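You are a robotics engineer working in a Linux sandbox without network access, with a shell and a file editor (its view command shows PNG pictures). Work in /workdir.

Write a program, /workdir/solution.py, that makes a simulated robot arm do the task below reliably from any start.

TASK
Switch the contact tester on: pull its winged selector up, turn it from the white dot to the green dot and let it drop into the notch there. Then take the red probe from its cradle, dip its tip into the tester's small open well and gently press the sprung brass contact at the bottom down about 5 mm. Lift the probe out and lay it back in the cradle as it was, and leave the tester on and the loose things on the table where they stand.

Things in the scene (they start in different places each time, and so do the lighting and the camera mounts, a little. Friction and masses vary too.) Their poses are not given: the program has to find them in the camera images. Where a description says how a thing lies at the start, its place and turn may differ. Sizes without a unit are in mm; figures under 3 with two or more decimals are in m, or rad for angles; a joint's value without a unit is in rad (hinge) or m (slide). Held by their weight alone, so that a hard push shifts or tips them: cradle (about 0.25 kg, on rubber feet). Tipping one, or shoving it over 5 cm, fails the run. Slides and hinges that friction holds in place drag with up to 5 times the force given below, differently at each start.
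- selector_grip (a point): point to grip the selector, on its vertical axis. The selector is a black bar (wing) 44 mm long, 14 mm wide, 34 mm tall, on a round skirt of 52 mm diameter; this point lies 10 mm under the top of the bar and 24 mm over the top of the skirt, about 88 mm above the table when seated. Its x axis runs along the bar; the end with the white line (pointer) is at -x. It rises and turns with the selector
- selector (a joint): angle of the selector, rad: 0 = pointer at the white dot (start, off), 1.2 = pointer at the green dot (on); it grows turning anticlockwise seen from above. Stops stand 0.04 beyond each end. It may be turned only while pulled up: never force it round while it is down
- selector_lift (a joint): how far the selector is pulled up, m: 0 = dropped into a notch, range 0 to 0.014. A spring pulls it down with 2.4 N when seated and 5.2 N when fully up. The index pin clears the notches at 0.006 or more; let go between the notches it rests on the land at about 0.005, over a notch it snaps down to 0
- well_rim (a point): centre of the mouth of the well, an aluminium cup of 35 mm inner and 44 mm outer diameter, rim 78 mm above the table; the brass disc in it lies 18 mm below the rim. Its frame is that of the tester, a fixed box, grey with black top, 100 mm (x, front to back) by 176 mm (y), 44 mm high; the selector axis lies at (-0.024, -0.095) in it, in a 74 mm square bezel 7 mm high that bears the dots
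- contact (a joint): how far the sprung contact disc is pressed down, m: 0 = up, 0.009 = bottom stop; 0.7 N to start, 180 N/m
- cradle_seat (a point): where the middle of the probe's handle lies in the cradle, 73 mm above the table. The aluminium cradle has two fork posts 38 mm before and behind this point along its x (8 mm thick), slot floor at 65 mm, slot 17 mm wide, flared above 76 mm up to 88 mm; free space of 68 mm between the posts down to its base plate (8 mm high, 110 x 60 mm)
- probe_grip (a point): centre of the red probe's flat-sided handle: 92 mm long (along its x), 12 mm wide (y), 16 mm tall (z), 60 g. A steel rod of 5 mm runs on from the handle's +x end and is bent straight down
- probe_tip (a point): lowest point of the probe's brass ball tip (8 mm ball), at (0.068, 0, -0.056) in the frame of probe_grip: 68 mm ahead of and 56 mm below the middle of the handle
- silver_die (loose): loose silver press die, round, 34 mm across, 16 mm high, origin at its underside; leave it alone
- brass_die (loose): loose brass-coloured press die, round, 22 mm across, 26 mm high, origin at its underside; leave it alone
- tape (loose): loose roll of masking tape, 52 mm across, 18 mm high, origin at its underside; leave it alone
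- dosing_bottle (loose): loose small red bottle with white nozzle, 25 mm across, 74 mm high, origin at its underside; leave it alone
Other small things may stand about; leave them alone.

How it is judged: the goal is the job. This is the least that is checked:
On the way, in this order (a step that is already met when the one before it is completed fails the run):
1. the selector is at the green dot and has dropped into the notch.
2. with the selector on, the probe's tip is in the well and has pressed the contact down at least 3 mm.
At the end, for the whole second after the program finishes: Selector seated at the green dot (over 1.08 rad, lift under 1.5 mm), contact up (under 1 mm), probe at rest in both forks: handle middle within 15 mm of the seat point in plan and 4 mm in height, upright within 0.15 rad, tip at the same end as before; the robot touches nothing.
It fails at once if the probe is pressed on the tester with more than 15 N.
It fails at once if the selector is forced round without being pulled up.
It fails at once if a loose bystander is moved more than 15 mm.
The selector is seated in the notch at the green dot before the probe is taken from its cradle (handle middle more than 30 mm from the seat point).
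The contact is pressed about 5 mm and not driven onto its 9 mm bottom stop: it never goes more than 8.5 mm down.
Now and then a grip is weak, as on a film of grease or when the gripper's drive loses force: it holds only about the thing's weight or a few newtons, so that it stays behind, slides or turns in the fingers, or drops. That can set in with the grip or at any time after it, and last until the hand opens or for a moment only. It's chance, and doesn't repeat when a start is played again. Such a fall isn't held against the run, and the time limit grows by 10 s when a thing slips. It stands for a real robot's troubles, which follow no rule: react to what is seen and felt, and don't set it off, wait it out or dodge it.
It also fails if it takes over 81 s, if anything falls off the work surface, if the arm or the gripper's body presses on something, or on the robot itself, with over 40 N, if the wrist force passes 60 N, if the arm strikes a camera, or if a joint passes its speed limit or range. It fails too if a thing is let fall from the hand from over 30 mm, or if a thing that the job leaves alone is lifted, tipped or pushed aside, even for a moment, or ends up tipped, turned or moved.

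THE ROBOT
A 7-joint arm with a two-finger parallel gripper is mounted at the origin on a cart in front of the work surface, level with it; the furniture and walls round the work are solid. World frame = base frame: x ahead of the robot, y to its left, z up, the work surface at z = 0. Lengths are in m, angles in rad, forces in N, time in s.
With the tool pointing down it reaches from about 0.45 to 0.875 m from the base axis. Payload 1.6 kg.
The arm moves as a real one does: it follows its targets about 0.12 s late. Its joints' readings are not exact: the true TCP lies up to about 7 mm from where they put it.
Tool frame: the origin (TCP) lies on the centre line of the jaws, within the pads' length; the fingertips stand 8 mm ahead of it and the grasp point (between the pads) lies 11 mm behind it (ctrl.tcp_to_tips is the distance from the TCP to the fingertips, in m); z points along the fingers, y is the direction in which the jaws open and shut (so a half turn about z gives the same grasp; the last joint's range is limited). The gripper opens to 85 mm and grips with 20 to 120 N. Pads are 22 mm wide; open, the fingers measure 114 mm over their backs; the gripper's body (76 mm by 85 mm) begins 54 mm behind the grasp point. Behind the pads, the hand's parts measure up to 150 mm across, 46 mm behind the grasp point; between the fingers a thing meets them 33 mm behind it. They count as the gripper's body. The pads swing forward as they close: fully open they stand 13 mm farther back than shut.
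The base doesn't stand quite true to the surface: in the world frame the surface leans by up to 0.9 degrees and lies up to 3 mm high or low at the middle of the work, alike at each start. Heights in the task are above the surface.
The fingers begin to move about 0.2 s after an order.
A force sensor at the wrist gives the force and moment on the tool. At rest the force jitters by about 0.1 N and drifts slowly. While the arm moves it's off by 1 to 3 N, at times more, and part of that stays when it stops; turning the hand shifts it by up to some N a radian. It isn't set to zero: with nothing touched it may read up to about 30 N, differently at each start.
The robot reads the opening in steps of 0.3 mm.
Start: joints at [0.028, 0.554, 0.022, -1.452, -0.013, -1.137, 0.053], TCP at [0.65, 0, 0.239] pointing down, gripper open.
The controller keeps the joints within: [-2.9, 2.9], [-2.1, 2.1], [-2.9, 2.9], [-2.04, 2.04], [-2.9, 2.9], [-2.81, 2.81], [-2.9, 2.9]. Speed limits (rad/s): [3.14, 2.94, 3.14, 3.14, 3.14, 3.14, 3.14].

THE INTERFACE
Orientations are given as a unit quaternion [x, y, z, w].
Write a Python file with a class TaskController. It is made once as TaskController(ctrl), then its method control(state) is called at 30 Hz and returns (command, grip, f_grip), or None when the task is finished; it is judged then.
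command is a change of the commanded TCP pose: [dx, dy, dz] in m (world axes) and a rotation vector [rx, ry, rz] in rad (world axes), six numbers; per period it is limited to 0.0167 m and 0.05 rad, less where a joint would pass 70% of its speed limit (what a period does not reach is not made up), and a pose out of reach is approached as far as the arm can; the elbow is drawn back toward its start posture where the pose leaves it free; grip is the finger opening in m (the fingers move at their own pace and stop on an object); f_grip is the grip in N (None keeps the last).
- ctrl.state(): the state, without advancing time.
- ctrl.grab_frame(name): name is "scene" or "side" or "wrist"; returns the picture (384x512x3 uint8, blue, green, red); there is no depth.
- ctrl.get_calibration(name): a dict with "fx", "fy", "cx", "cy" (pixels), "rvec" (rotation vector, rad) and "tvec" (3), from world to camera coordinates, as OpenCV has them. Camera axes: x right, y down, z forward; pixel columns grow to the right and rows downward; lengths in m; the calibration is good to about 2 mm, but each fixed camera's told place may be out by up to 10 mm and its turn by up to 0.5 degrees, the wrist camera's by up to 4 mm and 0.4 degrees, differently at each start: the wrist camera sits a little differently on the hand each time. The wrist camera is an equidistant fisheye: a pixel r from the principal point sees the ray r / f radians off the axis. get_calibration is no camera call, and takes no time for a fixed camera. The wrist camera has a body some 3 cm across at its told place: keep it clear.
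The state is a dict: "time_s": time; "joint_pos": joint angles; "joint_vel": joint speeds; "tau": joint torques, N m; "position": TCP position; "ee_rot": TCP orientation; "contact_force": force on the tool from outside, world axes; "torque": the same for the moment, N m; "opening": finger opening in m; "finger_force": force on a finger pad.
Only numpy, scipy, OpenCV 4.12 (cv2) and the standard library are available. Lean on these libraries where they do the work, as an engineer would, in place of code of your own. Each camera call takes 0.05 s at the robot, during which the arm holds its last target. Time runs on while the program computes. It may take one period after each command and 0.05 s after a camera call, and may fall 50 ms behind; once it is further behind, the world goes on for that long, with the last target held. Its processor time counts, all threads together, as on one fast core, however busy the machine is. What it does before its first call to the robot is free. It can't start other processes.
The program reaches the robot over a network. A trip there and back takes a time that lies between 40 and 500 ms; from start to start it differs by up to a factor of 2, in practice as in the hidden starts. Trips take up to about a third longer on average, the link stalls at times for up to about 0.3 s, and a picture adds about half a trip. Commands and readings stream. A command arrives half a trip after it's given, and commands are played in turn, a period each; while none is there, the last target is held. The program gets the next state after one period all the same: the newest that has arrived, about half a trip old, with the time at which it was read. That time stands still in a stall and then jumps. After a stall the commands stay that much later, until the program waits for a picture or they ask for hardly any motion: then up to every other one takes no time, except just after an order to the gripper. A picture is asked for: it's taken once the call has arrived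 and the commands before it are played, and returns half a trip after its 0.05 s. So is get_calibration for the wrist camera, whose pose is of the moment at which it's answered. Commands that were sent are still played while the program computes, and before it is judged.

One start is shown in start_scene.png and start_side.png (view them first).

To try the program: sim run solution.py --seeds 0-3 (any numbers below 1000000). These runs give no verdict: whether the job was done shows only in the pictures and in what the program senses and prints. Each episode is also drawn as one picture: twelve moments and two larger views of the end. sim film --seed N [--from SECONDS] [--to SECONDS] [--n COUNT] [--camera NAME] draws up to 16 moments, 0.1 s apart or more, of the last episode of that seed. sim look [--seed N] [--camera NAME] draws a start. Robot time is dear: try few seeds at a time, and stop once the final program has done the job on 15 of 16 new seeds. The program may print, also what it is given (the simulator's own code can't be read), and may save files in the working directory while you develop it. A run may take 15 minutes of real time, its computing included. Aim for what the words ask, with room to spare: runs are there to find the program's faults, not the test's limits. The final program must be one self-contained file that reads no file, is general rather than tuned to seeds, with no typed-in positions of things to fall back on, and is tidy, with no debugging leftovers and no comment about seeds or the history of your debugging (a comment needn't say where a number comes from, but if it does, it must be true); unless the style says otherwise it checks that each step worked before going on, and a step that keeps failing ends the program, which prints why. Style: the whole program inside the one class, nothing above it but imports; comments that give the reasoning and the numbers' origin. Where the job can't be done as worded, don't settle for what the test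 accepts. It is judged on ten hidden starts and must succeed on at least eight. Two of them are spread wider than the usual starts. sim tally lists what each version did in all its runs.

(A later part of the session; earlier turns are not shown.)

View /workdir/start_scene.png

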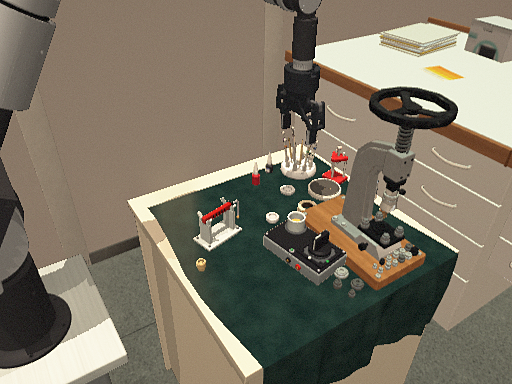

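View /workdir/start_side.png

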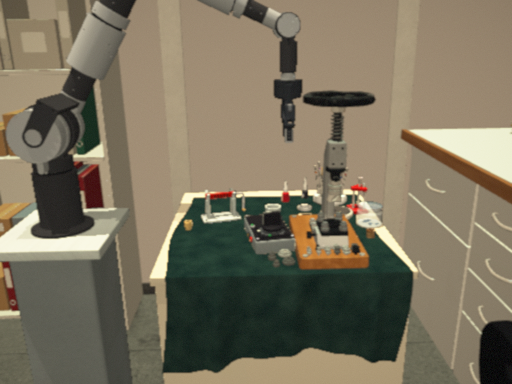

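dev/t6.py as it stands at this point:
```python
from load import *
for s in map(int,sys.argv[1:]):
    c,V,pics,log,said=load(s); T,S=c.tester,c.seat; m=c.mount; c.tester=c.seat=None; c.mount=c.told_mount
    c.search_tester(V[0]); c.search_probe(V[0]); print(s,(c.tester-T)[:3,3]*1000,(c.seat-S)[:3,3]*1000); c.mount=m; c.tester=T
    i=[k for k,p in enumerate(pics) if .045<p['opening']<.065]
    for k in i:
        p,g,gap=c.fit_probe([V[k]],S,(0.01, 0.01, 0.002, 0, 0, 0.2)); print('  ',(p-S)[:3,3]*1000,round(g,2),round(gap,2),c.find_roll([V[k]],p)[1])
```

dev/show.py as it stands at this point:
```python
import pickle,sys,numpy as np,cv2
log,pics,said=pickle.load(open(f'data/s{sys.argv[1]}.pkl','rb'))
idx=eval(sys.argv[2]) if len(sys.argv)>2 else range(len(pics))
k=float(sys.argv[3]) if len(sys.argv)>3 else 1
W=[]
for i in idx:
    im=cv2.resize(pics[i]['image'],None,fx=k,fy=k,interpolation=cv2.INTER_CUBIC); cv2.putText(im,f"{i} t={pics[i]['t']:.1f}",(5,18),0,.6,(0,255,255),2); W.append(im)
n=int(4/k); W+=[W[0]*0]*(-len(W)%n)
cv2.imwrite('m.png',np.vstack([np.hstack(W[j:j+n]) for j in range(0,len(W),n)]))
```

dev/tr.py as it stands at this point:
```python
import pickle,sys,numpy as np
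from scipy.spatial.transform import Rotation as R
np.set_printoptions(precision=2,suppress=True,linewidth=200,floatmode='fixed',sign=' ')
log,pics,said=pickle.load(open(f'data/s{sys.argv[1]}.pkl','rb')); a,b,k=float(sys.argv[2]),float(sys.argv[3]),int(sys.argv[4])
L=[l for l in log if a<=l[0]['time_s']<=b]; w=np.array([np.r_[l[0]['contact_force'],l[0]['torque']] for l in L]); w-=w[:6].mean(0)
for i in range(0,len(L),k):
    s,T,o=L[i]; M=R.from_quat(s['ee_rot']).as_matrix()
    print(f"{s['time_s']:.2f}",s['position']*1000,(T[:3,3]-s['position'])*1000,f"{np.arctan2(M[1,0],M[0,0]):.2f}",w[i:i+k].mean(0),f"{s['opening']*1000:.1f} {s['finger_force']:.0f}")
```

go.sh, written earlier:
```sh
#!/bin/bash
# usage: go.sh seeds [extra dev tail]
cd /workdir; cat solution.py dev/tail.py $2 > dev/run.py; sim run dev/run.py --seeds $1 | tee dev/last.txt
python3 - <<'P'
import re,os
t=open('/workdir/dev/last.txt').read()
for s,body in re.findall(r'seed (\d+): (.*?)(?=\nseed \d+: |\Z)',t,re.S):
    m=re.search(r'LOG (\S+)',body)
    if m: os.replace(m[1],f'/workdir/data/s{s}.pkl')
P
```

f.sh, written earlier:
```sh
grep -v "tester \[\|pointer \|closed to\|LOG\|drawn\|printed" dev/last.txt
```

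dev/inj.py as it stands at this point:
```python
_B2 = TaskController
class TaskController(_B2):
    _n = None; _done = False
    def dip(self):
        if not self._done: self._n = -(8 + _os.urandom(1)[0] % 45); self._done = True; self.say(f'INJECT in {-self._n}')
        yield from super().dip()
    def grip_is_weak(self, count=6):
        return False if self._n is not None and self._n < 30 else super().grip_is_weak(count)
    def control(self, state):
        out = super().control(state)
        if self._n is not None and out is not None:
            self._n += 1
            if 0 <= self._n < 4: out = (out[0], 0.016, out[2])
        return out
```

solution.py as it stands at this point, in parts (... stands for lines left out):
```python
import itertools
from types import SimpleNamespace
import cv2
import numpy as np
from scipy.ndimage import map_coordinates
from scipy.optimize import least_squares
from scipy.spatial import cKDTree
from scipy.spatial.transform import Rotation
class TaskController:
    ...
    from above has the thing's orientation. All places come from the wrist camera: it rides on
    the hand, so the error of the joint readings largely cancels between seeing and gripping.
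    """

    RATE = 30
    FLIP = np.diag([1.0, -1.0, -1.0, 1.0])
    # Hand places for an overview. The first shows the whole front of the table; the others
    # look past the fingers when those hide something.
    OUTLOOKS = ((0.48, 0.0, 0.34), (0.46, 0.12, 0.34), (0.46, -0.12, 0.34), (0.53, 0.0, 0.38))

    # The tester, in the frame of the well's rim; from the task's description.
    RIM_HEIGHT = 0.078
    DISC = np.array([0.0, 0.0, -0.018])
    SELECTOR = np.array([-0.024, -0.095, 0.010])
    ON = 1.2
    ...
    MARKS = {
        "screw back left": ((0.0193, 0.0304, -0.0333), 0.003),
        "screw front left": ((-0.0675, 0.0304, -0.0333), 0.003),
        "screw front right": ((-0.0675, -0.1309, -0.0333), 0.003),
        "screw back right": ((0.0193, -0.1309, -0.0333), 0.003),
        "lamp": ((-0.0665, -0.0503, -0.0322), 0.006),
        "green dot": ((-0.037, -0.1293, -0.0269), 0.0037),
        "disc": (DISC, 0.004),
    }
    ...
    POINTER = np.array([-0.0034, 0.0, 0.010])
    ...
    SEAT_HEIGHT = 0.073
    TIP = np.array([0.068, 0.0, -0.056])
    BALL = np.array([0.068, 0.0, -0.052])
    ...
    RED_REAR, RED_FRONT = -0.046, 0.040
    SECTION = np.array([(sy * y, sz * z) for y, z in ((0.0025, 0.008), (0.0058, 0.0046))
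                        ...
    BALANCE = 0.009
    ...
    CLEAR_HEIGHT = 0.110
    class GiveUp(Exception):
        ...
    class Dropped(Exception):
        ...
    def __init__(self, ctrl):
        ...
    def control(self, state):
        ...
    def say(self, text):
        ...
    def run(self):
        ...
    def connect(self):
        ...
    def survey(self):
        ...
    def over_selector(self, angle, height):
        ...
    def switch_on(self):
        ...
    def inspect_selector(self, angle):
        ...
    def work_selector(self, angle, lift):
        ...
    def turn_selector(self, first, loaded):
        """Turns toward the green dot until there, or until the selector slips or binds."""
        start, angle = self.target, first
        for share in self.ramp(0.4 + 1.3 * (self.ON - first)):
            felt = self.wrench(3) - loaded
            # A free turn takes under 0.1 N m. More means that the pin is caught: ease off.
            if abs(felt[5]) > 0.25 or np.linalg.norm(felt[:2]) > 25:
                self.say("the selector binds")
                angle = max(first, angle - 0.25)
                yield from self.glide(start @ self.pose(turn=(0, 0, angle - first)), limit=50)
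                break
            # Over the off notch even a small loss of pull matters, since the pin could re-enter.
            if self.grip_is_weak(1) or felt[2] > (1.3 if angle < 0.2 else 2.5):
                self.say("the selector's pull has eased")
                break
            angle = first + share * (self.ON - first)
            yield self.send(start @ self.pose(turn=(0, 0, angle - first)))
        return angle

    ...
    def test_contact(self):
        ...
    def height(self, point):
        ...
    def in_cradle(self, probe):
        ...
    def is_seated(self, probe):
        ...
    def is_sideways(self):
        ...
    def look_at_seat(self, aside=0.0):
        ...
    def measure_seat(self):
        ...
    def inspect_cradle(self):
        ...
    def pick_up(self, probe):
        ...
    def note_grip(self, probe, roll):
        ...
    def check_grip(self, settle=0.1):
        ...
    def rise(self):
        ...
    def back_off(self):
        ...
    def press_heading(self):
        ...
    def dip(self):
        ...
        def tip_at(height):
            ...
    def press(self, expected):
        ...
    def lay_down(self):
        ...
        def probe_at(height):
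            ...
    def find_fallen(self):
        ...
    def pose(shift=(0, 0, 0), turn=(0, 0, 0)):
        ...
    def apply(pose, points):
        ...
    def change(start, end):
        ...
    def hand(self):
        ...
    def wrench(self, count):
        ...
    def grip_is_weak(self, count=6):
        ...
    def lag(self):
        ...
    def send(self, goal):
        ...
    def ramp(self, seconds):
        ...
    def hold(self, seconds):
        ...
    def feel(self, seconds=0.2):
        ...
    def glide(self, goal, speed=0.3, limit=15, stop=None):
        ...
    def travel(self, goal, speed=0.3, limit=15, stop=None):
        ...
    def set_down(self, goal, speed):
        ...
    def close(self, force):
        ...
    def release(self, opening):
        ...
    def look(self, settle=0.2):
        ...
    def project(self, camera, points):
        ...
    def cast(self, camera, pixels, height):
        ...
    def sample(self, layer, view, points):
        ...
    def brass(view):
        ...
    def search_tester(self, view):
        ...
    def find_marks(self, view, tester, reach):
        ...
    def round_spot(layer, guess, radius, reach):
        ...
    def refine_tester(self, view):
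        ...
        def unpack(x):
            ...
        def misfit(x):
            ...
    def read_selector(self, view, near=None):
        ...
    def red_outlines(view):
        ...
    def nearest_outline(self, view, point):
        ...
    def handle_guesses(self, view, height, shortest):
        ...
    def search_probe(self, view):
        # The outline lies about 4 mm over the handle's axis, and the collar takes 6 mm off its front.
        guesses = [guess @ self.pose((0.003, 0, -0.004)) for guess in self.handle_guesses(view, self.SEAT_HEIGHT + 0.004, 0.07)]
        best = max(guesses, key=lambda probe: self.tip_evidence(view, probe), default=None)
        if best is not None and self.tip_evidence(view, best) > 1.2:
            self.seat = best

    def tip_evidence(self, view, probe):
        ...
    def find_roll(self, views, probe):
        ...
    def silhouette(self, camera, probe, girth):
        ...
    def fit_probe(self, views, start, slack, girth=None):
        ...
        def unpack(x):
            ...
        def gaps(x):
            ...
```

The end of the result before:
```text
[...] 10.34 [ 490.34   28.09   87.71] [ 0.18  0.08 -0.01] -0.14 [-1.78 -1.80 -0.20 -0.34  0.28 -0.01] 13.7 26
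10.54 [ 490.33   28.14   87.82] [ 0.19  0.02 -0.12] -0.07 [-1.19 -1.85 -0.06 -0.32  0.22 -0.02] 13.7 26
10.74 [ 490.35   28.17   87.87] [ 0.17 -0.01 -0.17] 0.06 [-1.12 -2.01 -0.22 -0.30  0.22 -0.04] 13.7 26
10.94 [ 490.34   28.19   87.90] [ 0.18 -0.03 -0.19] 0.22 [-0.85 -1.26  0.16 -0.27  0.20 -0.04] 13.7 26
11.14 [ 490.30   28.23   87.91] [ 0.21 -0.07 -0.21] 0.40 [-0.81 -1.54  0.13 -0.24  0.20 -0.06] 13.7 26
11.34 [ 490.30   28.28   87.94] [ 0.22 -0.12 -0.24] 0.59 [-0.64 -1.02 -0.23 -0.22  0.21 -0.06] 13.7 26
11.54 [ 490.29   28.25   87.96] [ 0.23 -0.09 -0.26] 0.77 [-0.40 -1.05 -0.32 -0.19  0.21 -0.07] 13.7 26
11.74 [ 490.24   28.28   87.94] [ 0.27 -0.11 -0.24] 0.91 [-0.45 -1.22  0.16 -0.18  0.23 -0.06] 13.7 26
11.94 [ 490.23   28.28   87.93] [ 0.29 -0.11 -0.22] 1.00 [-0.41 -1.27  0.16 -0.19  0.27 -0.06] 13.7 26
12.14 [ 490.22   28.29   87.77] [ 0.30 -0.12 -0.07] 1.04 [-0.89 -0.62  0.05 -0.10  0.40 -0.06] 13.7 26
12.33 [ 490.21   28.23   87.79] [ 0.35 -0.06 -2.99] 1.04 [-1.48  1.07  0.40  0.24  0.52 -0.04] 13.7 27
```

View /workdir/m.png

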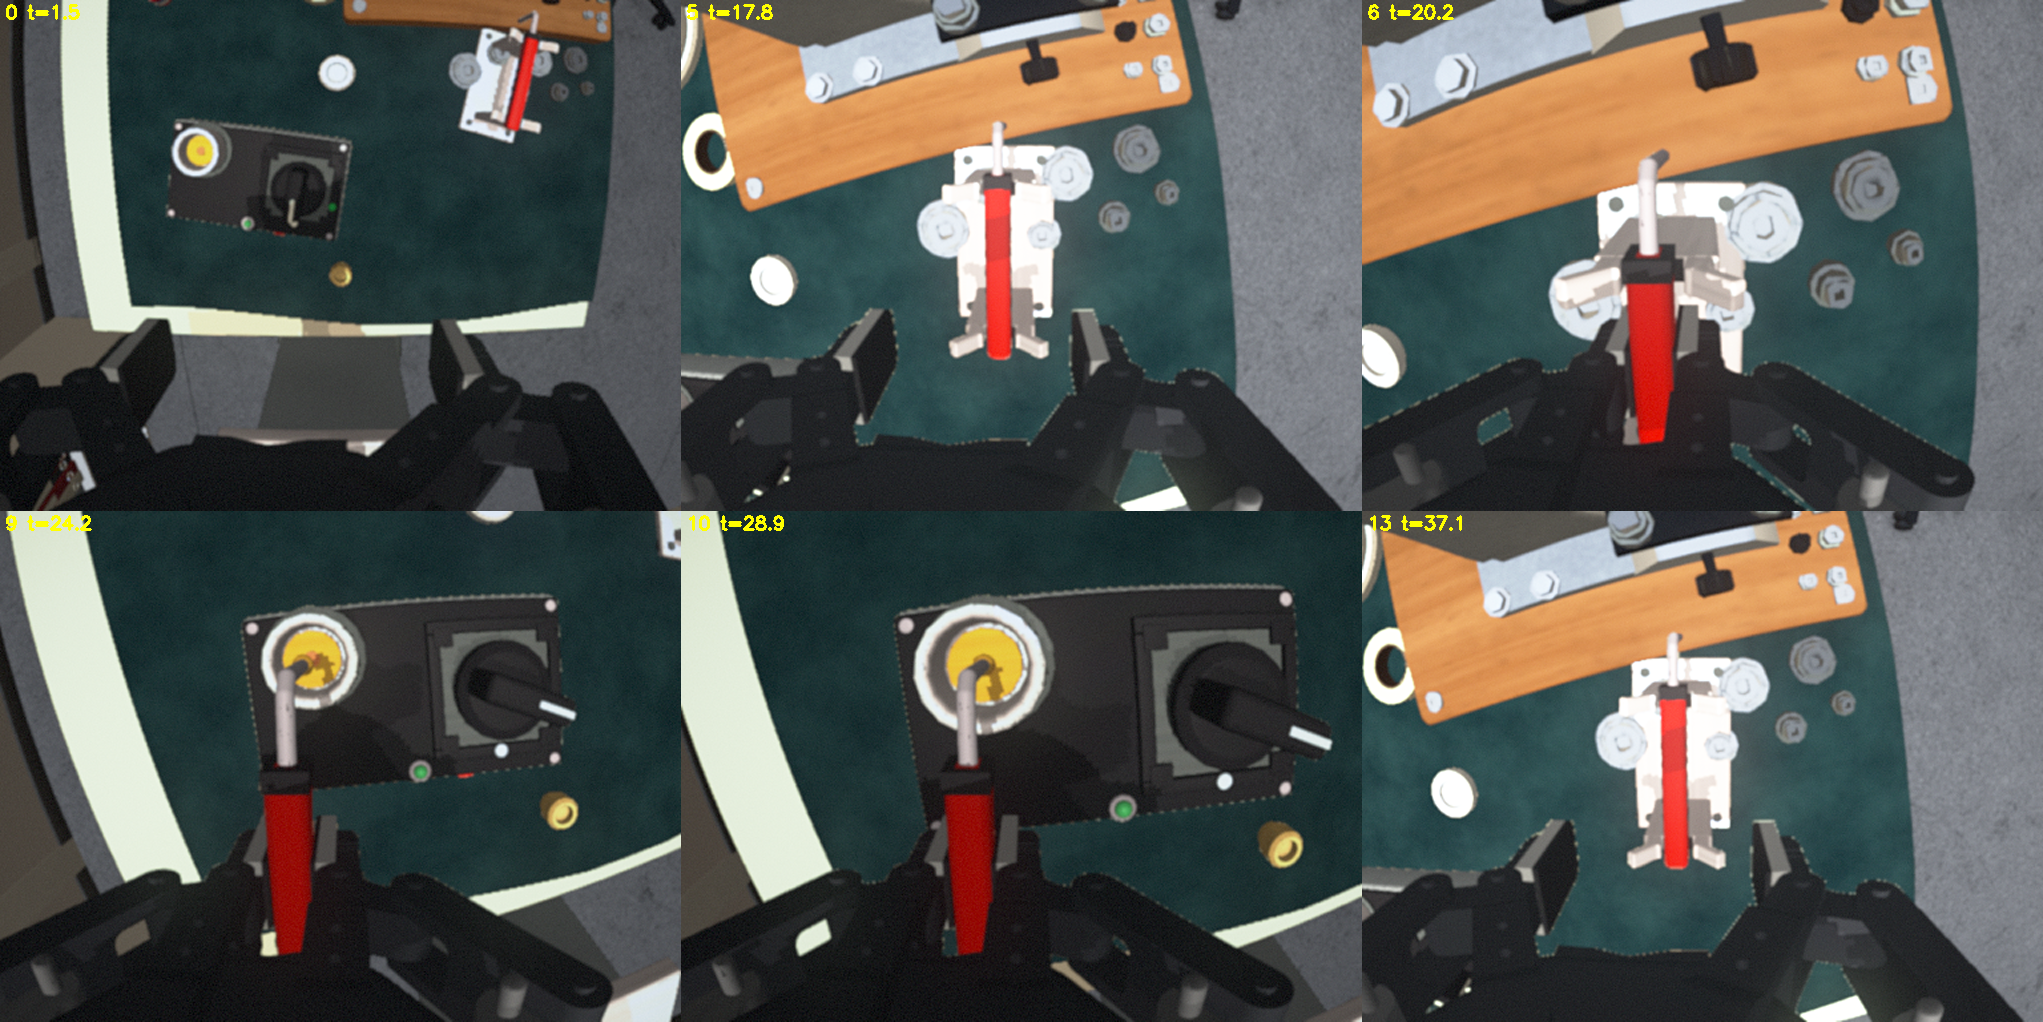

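```bash
cd /workdir; python3 - <<'E'
s=open('solution.py').read()
def rep(a,b):
    global s
    assert s.count(a)==1,(a,s.count(a)); s=s.replace(a,b)
rep('''            # A free turn takes under 0.1 N m. More means that the pin is caught: ease off.
            if abs(felt[5]) > 0.25 or''','''            # A free turn takes under 0.1 N m, but the sensor's zero was seen to shift by 0.3 N m
            # a radian. A moment against the turn beyond that means the pin is caught: ease off.
            if -felt[5] > 0.2 + 0.35 * (angle - first) or''')
rep("((0.48, 0.0, 0.34), (0.46, 0.12, 0.34), (0.46, -0.12, 0.34), (0.53, 0.0, 0.38))","((0.49, 0.0, 0.37), (0.54, 0.0, 0.38), (0.46, 0.12, 0.34), (0.46, -0.12, 0.34))")
rep("    # look past the fingers when those hide something.","    # look farther back, or past the fingers when those hide something.")
rep('''        best = max(guesses, key=lambda probe: self.tip_evidence(view, probe), default=None)
        if best is not None and self.tip_evidence(view, best) > 1.2:
            self.seat = best
''','''        # Take it only when it's clear which end bears the tip: the other one scores under 1.
        evidence = np.reshape([self.tip_evidence(view, guess) for guess in guesses], (-1, 2))
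        margins = (evidence - evidence[:, ::-1]).ravel()
        if guesses and margins.max() > 0.7:
            self.seat = guesses[np.argmax(margins)]
''')
rep("Take it only when it's clear which end bears the tip: the other one scores under 1.","Take it only when it's clear which end bears the tip.")
open('solution.py','w').write(s)
E
python3 dev/t6.py 0 3 4 5 8 14 18 | grep -v '^ '; sed -i 's/8 + _os.urandom(1)\[0\] % 45/5 + _os.urandom(1)[0] % 150/' dev/inj.py; ./go.sh 6,9,12 dev/inj.py >/dev/null; sh f.sh | grep -v "sel "
```

```text
0 [-4.005  0.352 -0.319] [-3.601 -0.162  1.223]
3 [-1.505  0.302 -2.73 ] [-2.381  0.573 -1.109]
4 [-1.259  0.632 -1.392] [-0.049  1.541  0.953]
5 [ 1.4   -1.783 -2.503] [ 2.042 -2.368  0.056]
8 [-1.137  0.005 -1.895] [-3.955  1.305 -0.709]
14 [-3.508 -0.851 -0.934] [-1.135 -0.936 -0.614]
18 [-3.732 -1.403 -0.016] [-1.021 -2.583 -0.881]
seed 6: stopped at 36.52 s: the force at the wrist passed 60 N (36.52 s, 0.25 s of it while the program computed)
  peaks (forces smoothed over 0.04 s; joint_speed as a share of its limit): {'wrist_N': 65.44, 'joint_speed': 0.7}
      5.8 s  selector at 0.02 rad, -1.0 mm up
     13.8 s  selector at 1.20 rad, 0.0 mm up
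     16.0 s     . fit  [2.9 0.6 0.5] [-0.    0.   -0.02] g 0.97 gap 0.34
     18.4 s     . fit hand [-0.6  0.2  0. ] [-0.  0.  0.] g 1.03 gap 0.44
     19.1 s     . fit hand [ 0.  -0.  -0.1] [-0. -0. -0.] g 1.03 gap 0.43
     20.3 s     . fit hand [ 0.5  0.  -0.2] [-0.   -0.02 -0.  ] g 1.03 gap 0.37
     20.3 s  INJECT in 97
     22.1 s     . fit hand [ 0.5  0.  -0.5] [ 0.   -0.03 -0.  ] g 1.03 gap 0.36
     24.0 s  ** WEAK True 0.0
     24.2 s  ** WEAK False 14.9
     24.2 s  the probe has dropped out of the fingers
     34.7 s     . fit  [  0.8   6.  -11.9] [-0.   -0.92 -0.59] g 0.99 gap 2.24
     34.7 s     . roll [-0.92 -0.85  0.31] ev 2.43 2.75
     34.7 s     . fit  [-7.9  0.6 -2. ] [ 0.    0.93 -0.59] g 1.05 gap 2.14
     34.7 s     . roll [-1.98  0.85 -2.84] ev 1.34 2.75
     34.7 s     . fit  [ 5.2  0.  -0.1] [ 0.    0.   -0.09] g 0.85 gap 2.07
     34.7 s  probe found at [0.377 0.181 0.037]
seed 9: stopped at 91.01 s: out of time (91.01 s, 0.33 s of it while the program computed)
  peaks (forces smoothed over 0.04 s; joint_speed as a share of its limit): {'wrist_N': 18.15, 'joint_speed': 0.42}
      8.1 s  selector at 0.04 rad, -2.0 mm up
     16.8 s  selector at 1.20 rad, 0.0 mm up
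     19.9 s     . fit  [-0.6  1.6  0. ] [-0.   -0.   -0.02] g 0.93 gap 0.28
     22.3 s     . fit hand [-0.8  0.5  0. ] [-0. -0. -0.] g 1.00 gap 0.45
     23.0 s     . fit hand [-0.1  0.   0.1] [0.   0.01 0.  ] g 1.00 gap 0.43
     24.2 s     . fit hand [ 0.2 -0.  -0.3] [ 0.   -0.01 -0.  ] g 1.00 gap 0.40
     24.2 s  INJECT in 10
     24.8 s  ** WEAK True 16.8
     25.0 s  ** WEAK False 0.0
     25.1 s  the probe has dropped out of the fingers
     30.4 s     . fit  [ 3.4  0.2 -1. ] [ 0.   -0.04 -0.01] g 1.30 gap 0.34
     30.4 s     . roll [ 1.4  -0.04  0.19] ev 2.66 2.85
     30.4 s     . fit  [ 3.3 -0.2 -1.3] [-0.    0.02 -0.  ] g 1.30 gap 0.35
     30.4 s     . roll [-0.    0.02 -2.95] ev 0.15 2.85
     30.4 s     . fit  [-0.2  1.7  0.4] [ 0.    0.01 -0.02] g 0.99 gap 0.18
     30.4 s  probe found at [0.528 0.076 0.011]
     34.2 s     . short -0.1
     35.0 s     . fit hand [ 0.8 -0.5  0. ] [-0. -0.  0.] g 1.29 gap 0.26
     35.7 s     . fit hand [-0.1  0.  -0.3] [-0. -0. -0.] g 1.29 gap 0.22
     37.6 s     . fit hand [-0.  -0.  -0.4] [-0. -0.  0.] g 1.29 gap 0.24
     38.9 s     . fit hand [-0.7 -0.  -1.4] [-0.  0.  0.] g 1.29 gap 0.39
     41.9 s     . short 2.1
     43.9 s     . fit  [-1.8  0.2 -4.8] [-0. -0. -0.] g 1.26 gap 0.35
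     43.9 s     . roll [ 1.49 -0.02  0.3 ] ev 2.75 2.85
     43.9 s     . fit  [-0.6  1.8  0.1] [ 0.   -0.   -0.02] g 0.93 gap 0.30
     46.5 s     . fit hand [-1.  -0.  -0.5] [-0.  0. -0.] g 1.01 gap 0.52
     47.1 s     . fit hand [-0.1  0.2 -0. ] [ 0.    0.   -0.01] g 1.01 gap 0.52
     47.9 s     . fit hand [ 0.3  0.2 -0. ] [-0.    0.    0.01] g 1.01 gap 0.45
     49.9 s     . fit hand [ 0.2 -0.1  0. ] [-0.  0. -0.] g 1.01 gap 0.57
     52.9 s     . short 0.2
     55.6 s     . fit  [ 2.1  1.4 -0.4] [-0. -0. -0.] g 0.93 gap 0.32
     55.6 s     . roll [-0.01 -0.02  0.3 ] ev 3.00 2.85
     55.6 s     . fit  [-0.   0.  -0.2] [ 0. -0. -0.] g 0.93 gap 0.32
     58.1 s     . fit hand [-0.3  0.5  0. ] [ 0.   -0.   -0.01] g 1.01 gap 0.41
     58.1 s  ** WEAK True 1.8
     58.8 s     . fit hand [ -0.2  -0.  -12.2] [-0.   -0.02 -0.  ] g 1.01 gap 0.48
     58.8 s  the probe has slipped 12 mm and -0.02 rad in the fingers
     59.3 s     . short 0.0
     59.3 s  ** WEAK False 1.8
     61.4 s     . fit  [ 1.8 -0.1 -0.1] [-0.   -0.    0.01] g 0.93 gap 0.31
     61.4 s     . roll [-0.01 -0.02  0.3 ] ev 3.00 2.85
     61.4 s     . fit  [-0.   0.  -0.1] [-0.  0.  0.] g 0.93 gap 0.31
     63.9 s     . fit hand [-0.8  0.4 -0. ] [ 0.  0. -0.] g 1.00 gap 0.43
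     63.9 s  ** WEAK True 12.0
     64.5 s     . fit hand [-0.  -0.   0.8] [0.   0.01 0.  ] g 1.00 gap 0.47
     64.5 s  the grip has gone weak
     65.7 s     . short -0.1
     65.7 s  ** WEAK False 11.7
     67.9 s     . fit  [ 0.7 -0.4 -0.1] [-0.   -0.    0.01] g 0.94 gap 0.32
     67.9 s     . roll [-0.01 -0.02  0.31] ev 2.83 2.85
     67.9 s     . fit  [-0.   0.  -0.1] [ 0.  0. -0.] g 0.94 gap 0.32
     70.4 s     . fit hand [-0.6  0.4 -0. ] [ 0.    0.   -0.01] g 1.01 gap 0.42
     71.1 s     . fit hand [-0.1 -0.   0.3] [0.   0.01 0.  ] g 1.01 gap 0.42
     72.3 s     . fit hand [ 0.2 -0.  -0. ] [ 0.   -0.01  0.  ] g 1.01 gap 0.40
     74.2 s     . fit hand [0.9 0.  0.4] [-0.   -0.02  0.  ] g 1.01 gap 0.69
     79.0 s     . fit hand [1.1 0.  0.1] [-0.   -0.04 -0.  ] g 1.01 gap 1.15
     79.0 s  contact not pressed properly: 4.8 mm with 1.1 N
     79.0 s     . end -5.7 r 0.563
     79.9 s     . fit hand [ 0.9  0.  -0.1] [ 0.   -0.03 -0.  ] g 1.01 gap 0.81
     81.8 s     . fit hand [-0.2 -0.  -0.2] [ 0.    0.01 -0.  ] g 1.01 gap 0.37
     84.8 s     . short 0.5
     87.0 s     . fit  [ 0.8 -0.5 -0. ] [-0.   -0.    0.01] g 0.94 gap 0.32
     87.0 s     . roll [-0.01 -0.02  0.3 ] ev 2.87 2.85
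     87.0 s     . fit  [ 0. -0. -0.] [-0. -0.  0.] g 0.94 gap 0.32
     89.5 s     . fit hand [-0.7  0.4  0. ] [-0.   -0.   -0.01] g 1.01 gap 0.47
     90.1 s     . fit hand [-0.  -0.   0.1] [-0.  0. -0.] g 1.01 gap 0.42
seed 12: stopped at 81.00 s: out of time (81.0 s, 0.27 s of it while the program computed)
  peaks (forces smoothed over 0.04 s; joint_speed as a share of its limit): {'wrist_N': 25.97, 'joint_speed': 0.54}
      6.0 s  selector at 0.06 rad, -1.5 mm up
     14.2 s  selector at 1.20 rad, 0.5 mm up
     17.6 s     . fit  [ 1.2 -1.   1.7] [ 0.   -0.   -0.01] g 0.94 gap 0.31
     21.0 s     . fit hand [0.1 0.3 0. ] [ 0.  0. -0.] g 1.00 gap 0.49
     21.7 s     . fit hand [ 0.1 -0.  -0.1] [ 0.   -0.01 -0.  ] g 1.00 gap 0.48
     22.8 s     . fit hand [0.3 0.  0.2] [ 0.   -0.01  0.  ] g 1.00 gap 0.41
     22.8 s  INJECT in 22
     23.9 s  ** WEAK True 19.7
     24.1 s  ** WEAK False 0.0
     24.1 s  the probe has dropped out of the fingers
     29.9 s     . fit  [ 3.6 -0.8 -5.5] [-0. -0. -0.] g 1.02 gap 0.23
     29.9 s     . roll [ 0.   -0.   -0.62] ev 1.30 2.75
     29.9 s     . fit  [ 4.4  0.9 -6. ] [0.   0.09 0.01] g 1.01 gap 0.28
     29.9 s     . roll [0.5  0.09 2.53] ev 1.25 2.75
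     29.9 s     . fit  [ 0.  0. -0.] [0. 0. 0.] g 1.02 gap 0.23
     29.9 s  probe found at [0.417 0.013 0.01 ]
     33.9 s     . short -0.2
     34.7 s     . fit hand [-0.6  0.   0. ] [ 0. -0.  0.] g 1.00 gap 0.23
     35.0 s  move ended by a force of 18 N
     35.4 s     . fit hand [ 0.2  0.  -0.3] [-0.   -0.02  0.  ] g 1.00 gap 0.19
     37.2 s     . fit hand [ 0.8  0.  -1.3] [-0.   -0.06  0.  ] g 1.00 gap 0.26
     39.7 s     . fit hand [ 0.6 -0.  -0.4] [ 0.   -0.03 -0.  ] g 1.00 gap 0.36
     43.7 s     . short 1.2
     45.8 s     . fit  [-0.   0.1 -0.1] [-0. -0.  0.] g 0.94 gap 0.28
     45.8 s     . roll [ 0.   -0.02 -0.26] ev 2.26 2.75
     45.8 s     . fit  [-0.   0.  -0.1] [-0.  0.  0.] g 0.95 gap 0.28
     48.3 s     . fit hand [-0.1  0.3  0. ] [ 0. -0. -0.] g 1.01 gap 0.46
     49.0 s     . fit hand [-0.  0. -0.] [-0. -0. -0.] g 1.01 gap 0.49
     50.1 s     . fit hand [0.2 0.  0.3] [-0. -0. -0.] g 1.01 gap 0.38
     52.0 s     . fit hand [0.2 0.  0. ] [ 0.   -0.01  0.  ] g 1.01 gap 0.41
     58.6 s     . fit hand [0.3 0.  1.3] [-0.   -0.01 -0.  ] g 1.01 gap 0.34
     58.6 s  contact not pressed properly: 5.3 mm with -0.0 N
     58.6 s     . end -14.3 r 0.416
     59.6 s     . fit hand [0.4 0.  1.2] [-0.   -0.01 -0.  ] g 1.01 gap 0.38
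     62.5 s     . fit hand [0.5 0.  1.3] [-0.   -0.01 -0.  ] g 1.01 gap 0.39
     65.6 s     . short 0.4
     68.0 s     . fit  [-0.   0.   0.5] [-0.  0.  0.] g 0.94 gap 0.28
     68.0 s     . roll [ 0.   -0.02 -0.26] ev 2.36 2.75
     68.0 s     . fit  [ 0.  -0.   0.2] [-0. -0.  0.] g 0.94 gap 0.28
     70.5 s     . fit hand [0.  0.4 0. ] [-0.  0. -0.] g 1.00 gap 0.44
     71.2 s     . fit hand [ 0.1  0.  -0.2] [ 0.   -0.01  0.  ] g 1.00 gap 0.44
     72.3 s     . fit hand [ 0.4  0.  -0. ] [-0.   -0.02 -0.  ] g 1.00 gap 0.39
     74.2 s     . fit hand [ 0.4  0.  -0.3] [ 0.   -0.02 -0.  ] g 1.00 gap 0.47
     80.7 s     . fit hand [0.4 0.  0. ] [-0.   -0.02  0.  ] g 1.00 gap 0.43
     80.7 s  contact not pressed properly: 5.3 mm with 0.0 N
     80.7 s     . end -14.3 r 0.416
3 run
```

```bash
cd /workdir; python3 dev/show.py 12 "range(9,21)"; sim film --seed 6 --from 24 --to 36.5 --n 12 --camera wrist;  sim film --seed 6 --from 35 --to 36.5 --n 4 --camera side; python3 dev/tr.py 9 75 80 6
```

View /workdir/m.png

```text
picture: /workdir/pics/part_2_6.png
picture: /workdir/pics/part_3_6.png
75.02 [560.59 -42.72 111.85] [ 0.15 -0.36 -7.33] 0.32 [ 0.00 -0.00 -0.00 -0.00  0.00  0.00] 11.4 50
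75.22 [560.82 -42.66 104.60] [-0.08 -0.42 -0.08] 0.32 [ 0.03  0.14  0.31 -0.00  0.01  0.00] 11.4 50
75.42 [561.13 -42.63 104.32] [-0.07 -0.03 -0.03] 0.32 [ 0.15  0.14  0.59 -0.00 -0.00  0.01] 11.4 50
75.62 [561.01 -42.55 104.19] [ 0.05 -0.11  0.10] 0.32 [-0.06  0.20  0.53 -0.00  0.00  0.01] 11.4 50
75.82 [560.97 -42.53 104.14] [ 0.09 -0.13 -0.35] 0.32 [-0.04  0.13  0.53 -0.00  0.01 -0.00] 11.4 50
76.02 [561.02 -42.49 104.07] [ 0.04 -0.17 -1.28] 0.32 [-0.00  0.12  0.51 -0.00  0.01  0.01] 11.4 50
76.22 [561.24 -42.47 103.86] [-0.19 -0.19 -2.07] 0.32 [ 0.14  0.25  0.42  0.00  0.01  0.00] 11.4 50
76.42 [561.17 -42.59 102.62] [-0.12 -0.07 -1.83] 0.32 [ 0.09  0.10  0.27 -0.01  0.01  0.00] 11.4 50
76.62 [561.09 -42.59 101.31] [-0.03 -0.06 -1.52] 0.32 [-0.06  0.11  0.49 -0.00  0.00  0.00] 11.4 50
76.82 [561.05 -42.62 100.25] [ 0.00 -0.04 -1.46] 0.32 [-0.04  0.12  0.39 -0.00  0.01  0.00] 11.4 50
77.02 [561.05 -42.64  99.25] [ 0.01 -0.02 -1.46] 0.32 [ 0.06 -0.05  0.64  0.00  0.01  0.00] 11.4 50
77.22 [561.06 -42.64  98.22] [-0.01 -0.02 -1.43] 0.32 [-0.18  0.26  1.13  0.00 -0.00  0.00] 11.4 50
77.42 [561.14 -42.65  97.31] [-0.08 -0.01 -1.52] 0.32 [-0.15  0.22  1.31  0.00 -0.01  0.01] 11.4 50
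77.62 [561.11 -42.68  96.29] [-0.05  0.02 -1.50] 0.32 [-0.06 -0.04  1.42  0.00 -0.03  0.00] 11.4 50
77.82 [561.10 -42.66  95.25] [-0.04  0.01 -1.46] 0.32 [-0.24  0.10  1.57 -0.01 -0.03  0.00] 11.4 50
78.02 [561.12 -42.65  94.28] [-0.06 -0.01 -1.49] 0.32 [-0.18 -0.02  1.78 -0.00 -0.05 -0.00] 11.4 50
78.22 [561.12 -42.65  93.28] [-0.07 -0.01 -0.48] 0.32 [-0.17  0.08  1.86 -0.02 -0.08 -0.01] 11.4 50
78.42 [561.08 -42.68  92.86] [-0.02  0.02 -0.06] 0.32 [-0.03  0.02  1.64 -0.01 -0.08 -0.00] 11.4 50
78.62 [561.09 -42.64  92.84] [-0.04 -0.01 -0.04] 0.32 [-0.05  0.03  1.72 -0.03 -0.11 -0.01] 11.4 50
79.05 [561.07 -42.64  92.83] [-0.02 -0.01  6.49] 0.32 [ 0.21  0.07  1.61 -0.02 -0.13 -0.02] 11.4 50
79.25 [560.27 -42.61  93.64] [ 0.79 -0.05 31.86] 0.32 [-0.03  0.43  0.19  0.01 -0.04  0.01] 11.4 50
79.45 [560.09 -42.46 113.90] [ 0.97 -0.19 32.95] 0.32 [-0.15  0.24  0.33 -0.00 -0.00  0.01] 11.4 50
79.65 [561.61 -43.09 142.12] [-0.60  0.82  6.41] 0.32 [-0.21  0.25  0.36 -0.01  0.00 -0.00] 11.4 50
```

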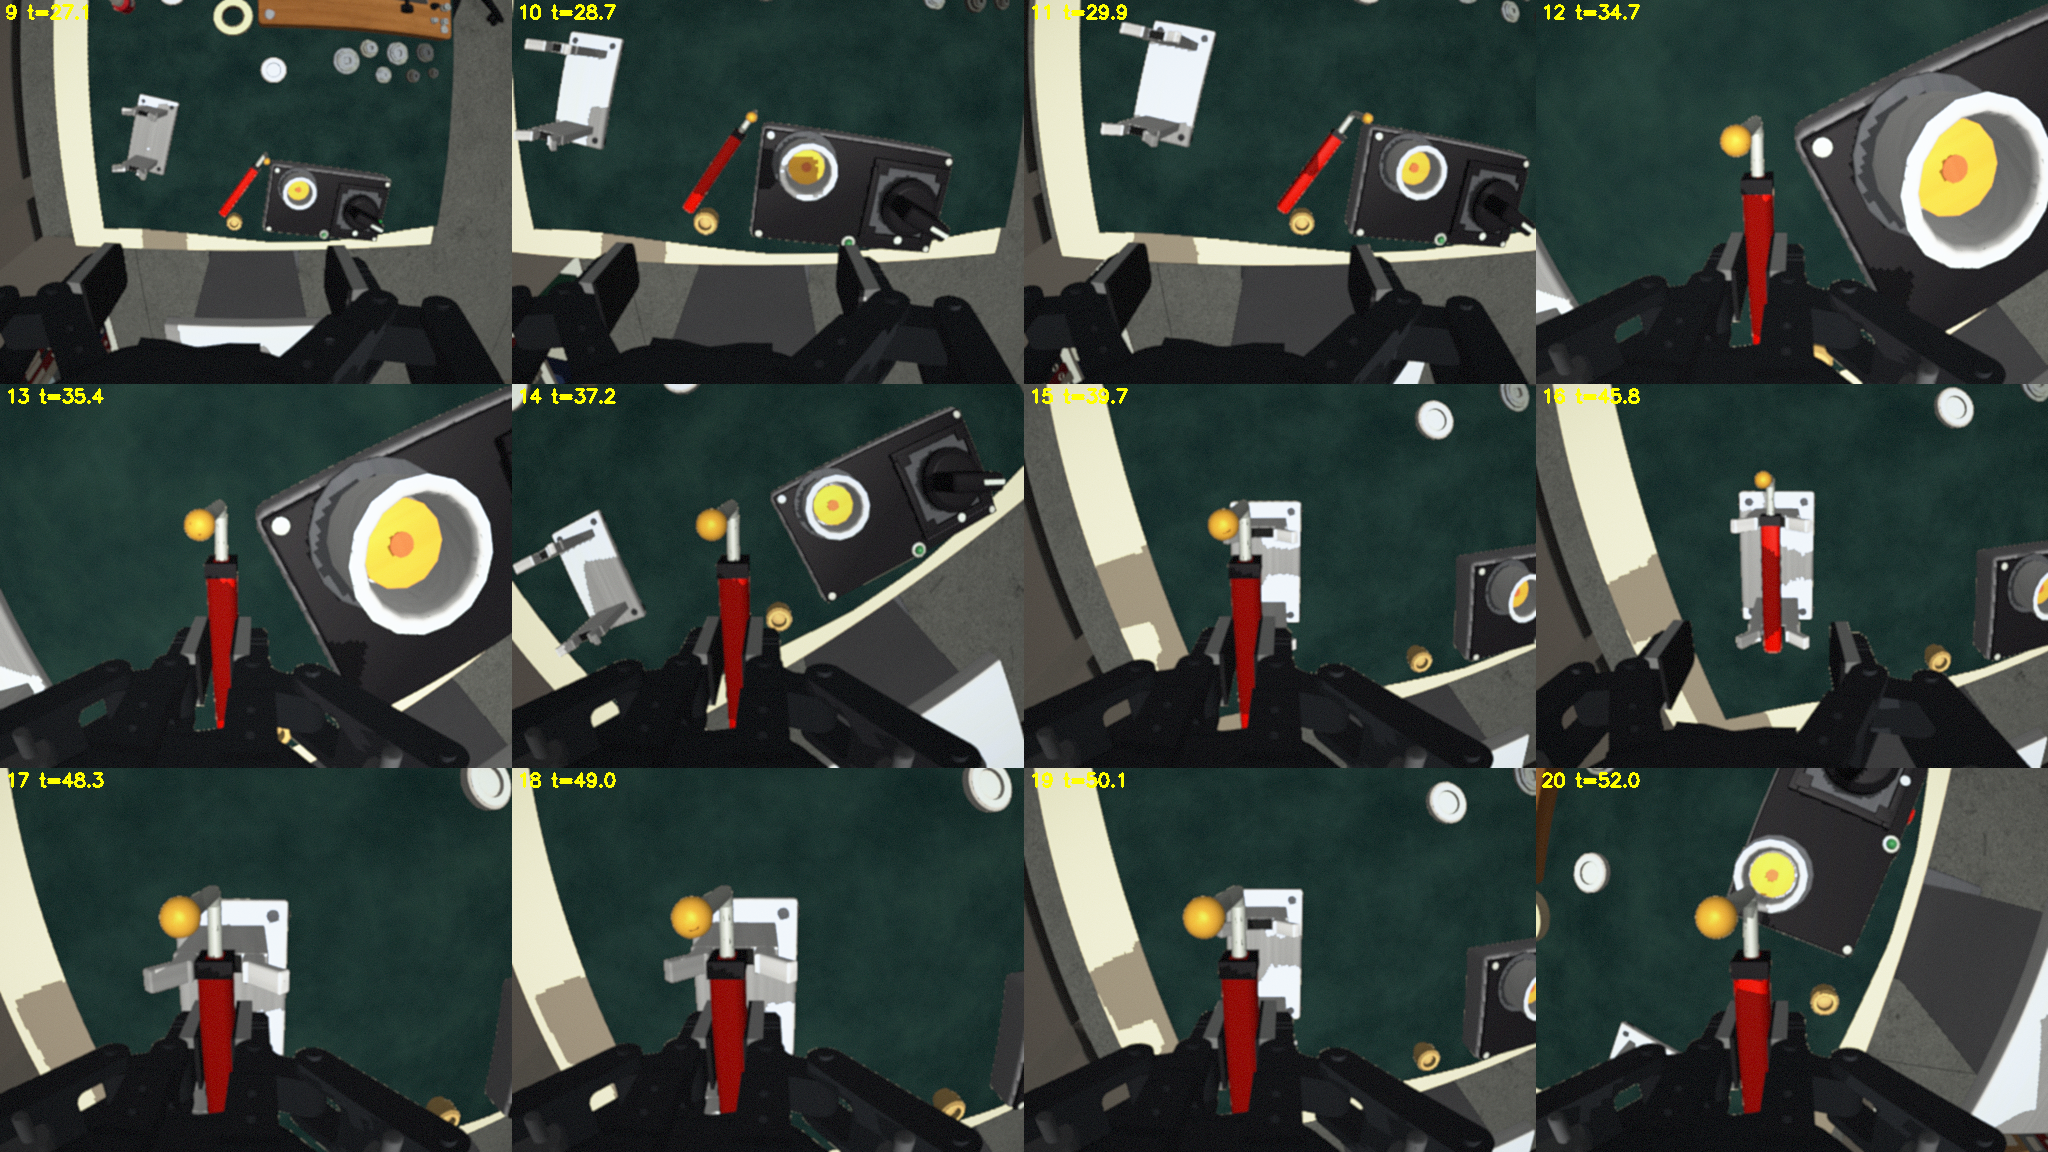

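```bash
cd /workdir; cat > dev/pr.py <<'E'
import pickle,sys,numpy as np
np.set_printoptions(precision=2,suppress=True,linewidth=200,floatmode='fixed',sign=' ')
A=[]
for s in sys.argv[1:]:
    log,pics,said=pickle.load(open(f'data/s{s}.pkl','rb'))
    T=[t for t,x in said if 'contact' in x and ' N' in x]
    if not T: continue
    t1=T[-1]; L=[l[0] for l in log if t1-4.2<l[0]['time_s']<t1+.7]
    t=np.array([l['time_s'] for l in L]); z=np.array([l['position'][2] for l in L])*1000; f=np.array([l['contact_force'][2] for l in L]); zb=z.min(); d=z-zb
    m=(t<t1-.1)&(d<12)
    best=None
    for lv in np.arange(2,9,.1):
        X=np.c_[np.ones(m.sum()),d[m]<lv,np.maximum(lv-d[m],0)]; c,r,*_=np.linalg.lstsq(X,f[m],rcond=None)
        if len(r) and (best is None or r[0]<best[0]): best=(r[0],lv,c)
    _,lv,c=best; end=f[(d<.15)&(t<t1)].mean(); aft=f[(t>t1)&(d>8)].mean()
    print(s,f"onset {lv:.1f} step {c[1]:.2f} slope {c[2]*1000:.0f} end-before {end-c[0]:.2f} end-after {end-aft:.2f}"); A.append([lv,c[1],c[2]*1000,end-c[0],end-aft])
print(np.mean(A,0),np.std(A,0))
E
python3 dev/pr.py 0 1 4 5 8 9 14 18
```

View /workdir/pics/part_2_6.png

View /workdir/pics/part_3_6.png

```text
0 onset 5.1 step 0.43 slope 189 end-before 1.40 end-after 1.72
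4 onset 5.2 step 0.95 slope 93 end-before 1.45 end-after 1.43
5 onset 5.3 step 0.59 slope 205 end-before 1.71 end-after 1.38
8 onset 6.3 step 0.46 slope 211 end-before nan end-after nan
9 onset 5.4 step 0.69 slope 115 end-before 1.25 end-after 1.53
14 onset 3.9 step 0.53 slope 201 end-before 1.34 end-after 1.72
18 onset 5.1 step 0.71 slope 138 end-before 1.39 end-after 1.55
[   5.19    0.62  164.43     nan     nan] [  0.65   0.16  44.58    nan    nan]
/workdir/dev/pr.py:15: RuntimeWarning: Mean of empty slice.
  _,lv,c=best; end=f[(d<.15)&(t<t1)].mean(); aft=f[(t>t1)&(d>8)].mean()
numpy/_core/_methods.py:144: RuntimeWarning: invalid value encountered in scalar divide
  ret = ret.dtype.type(ret / rcount)
```

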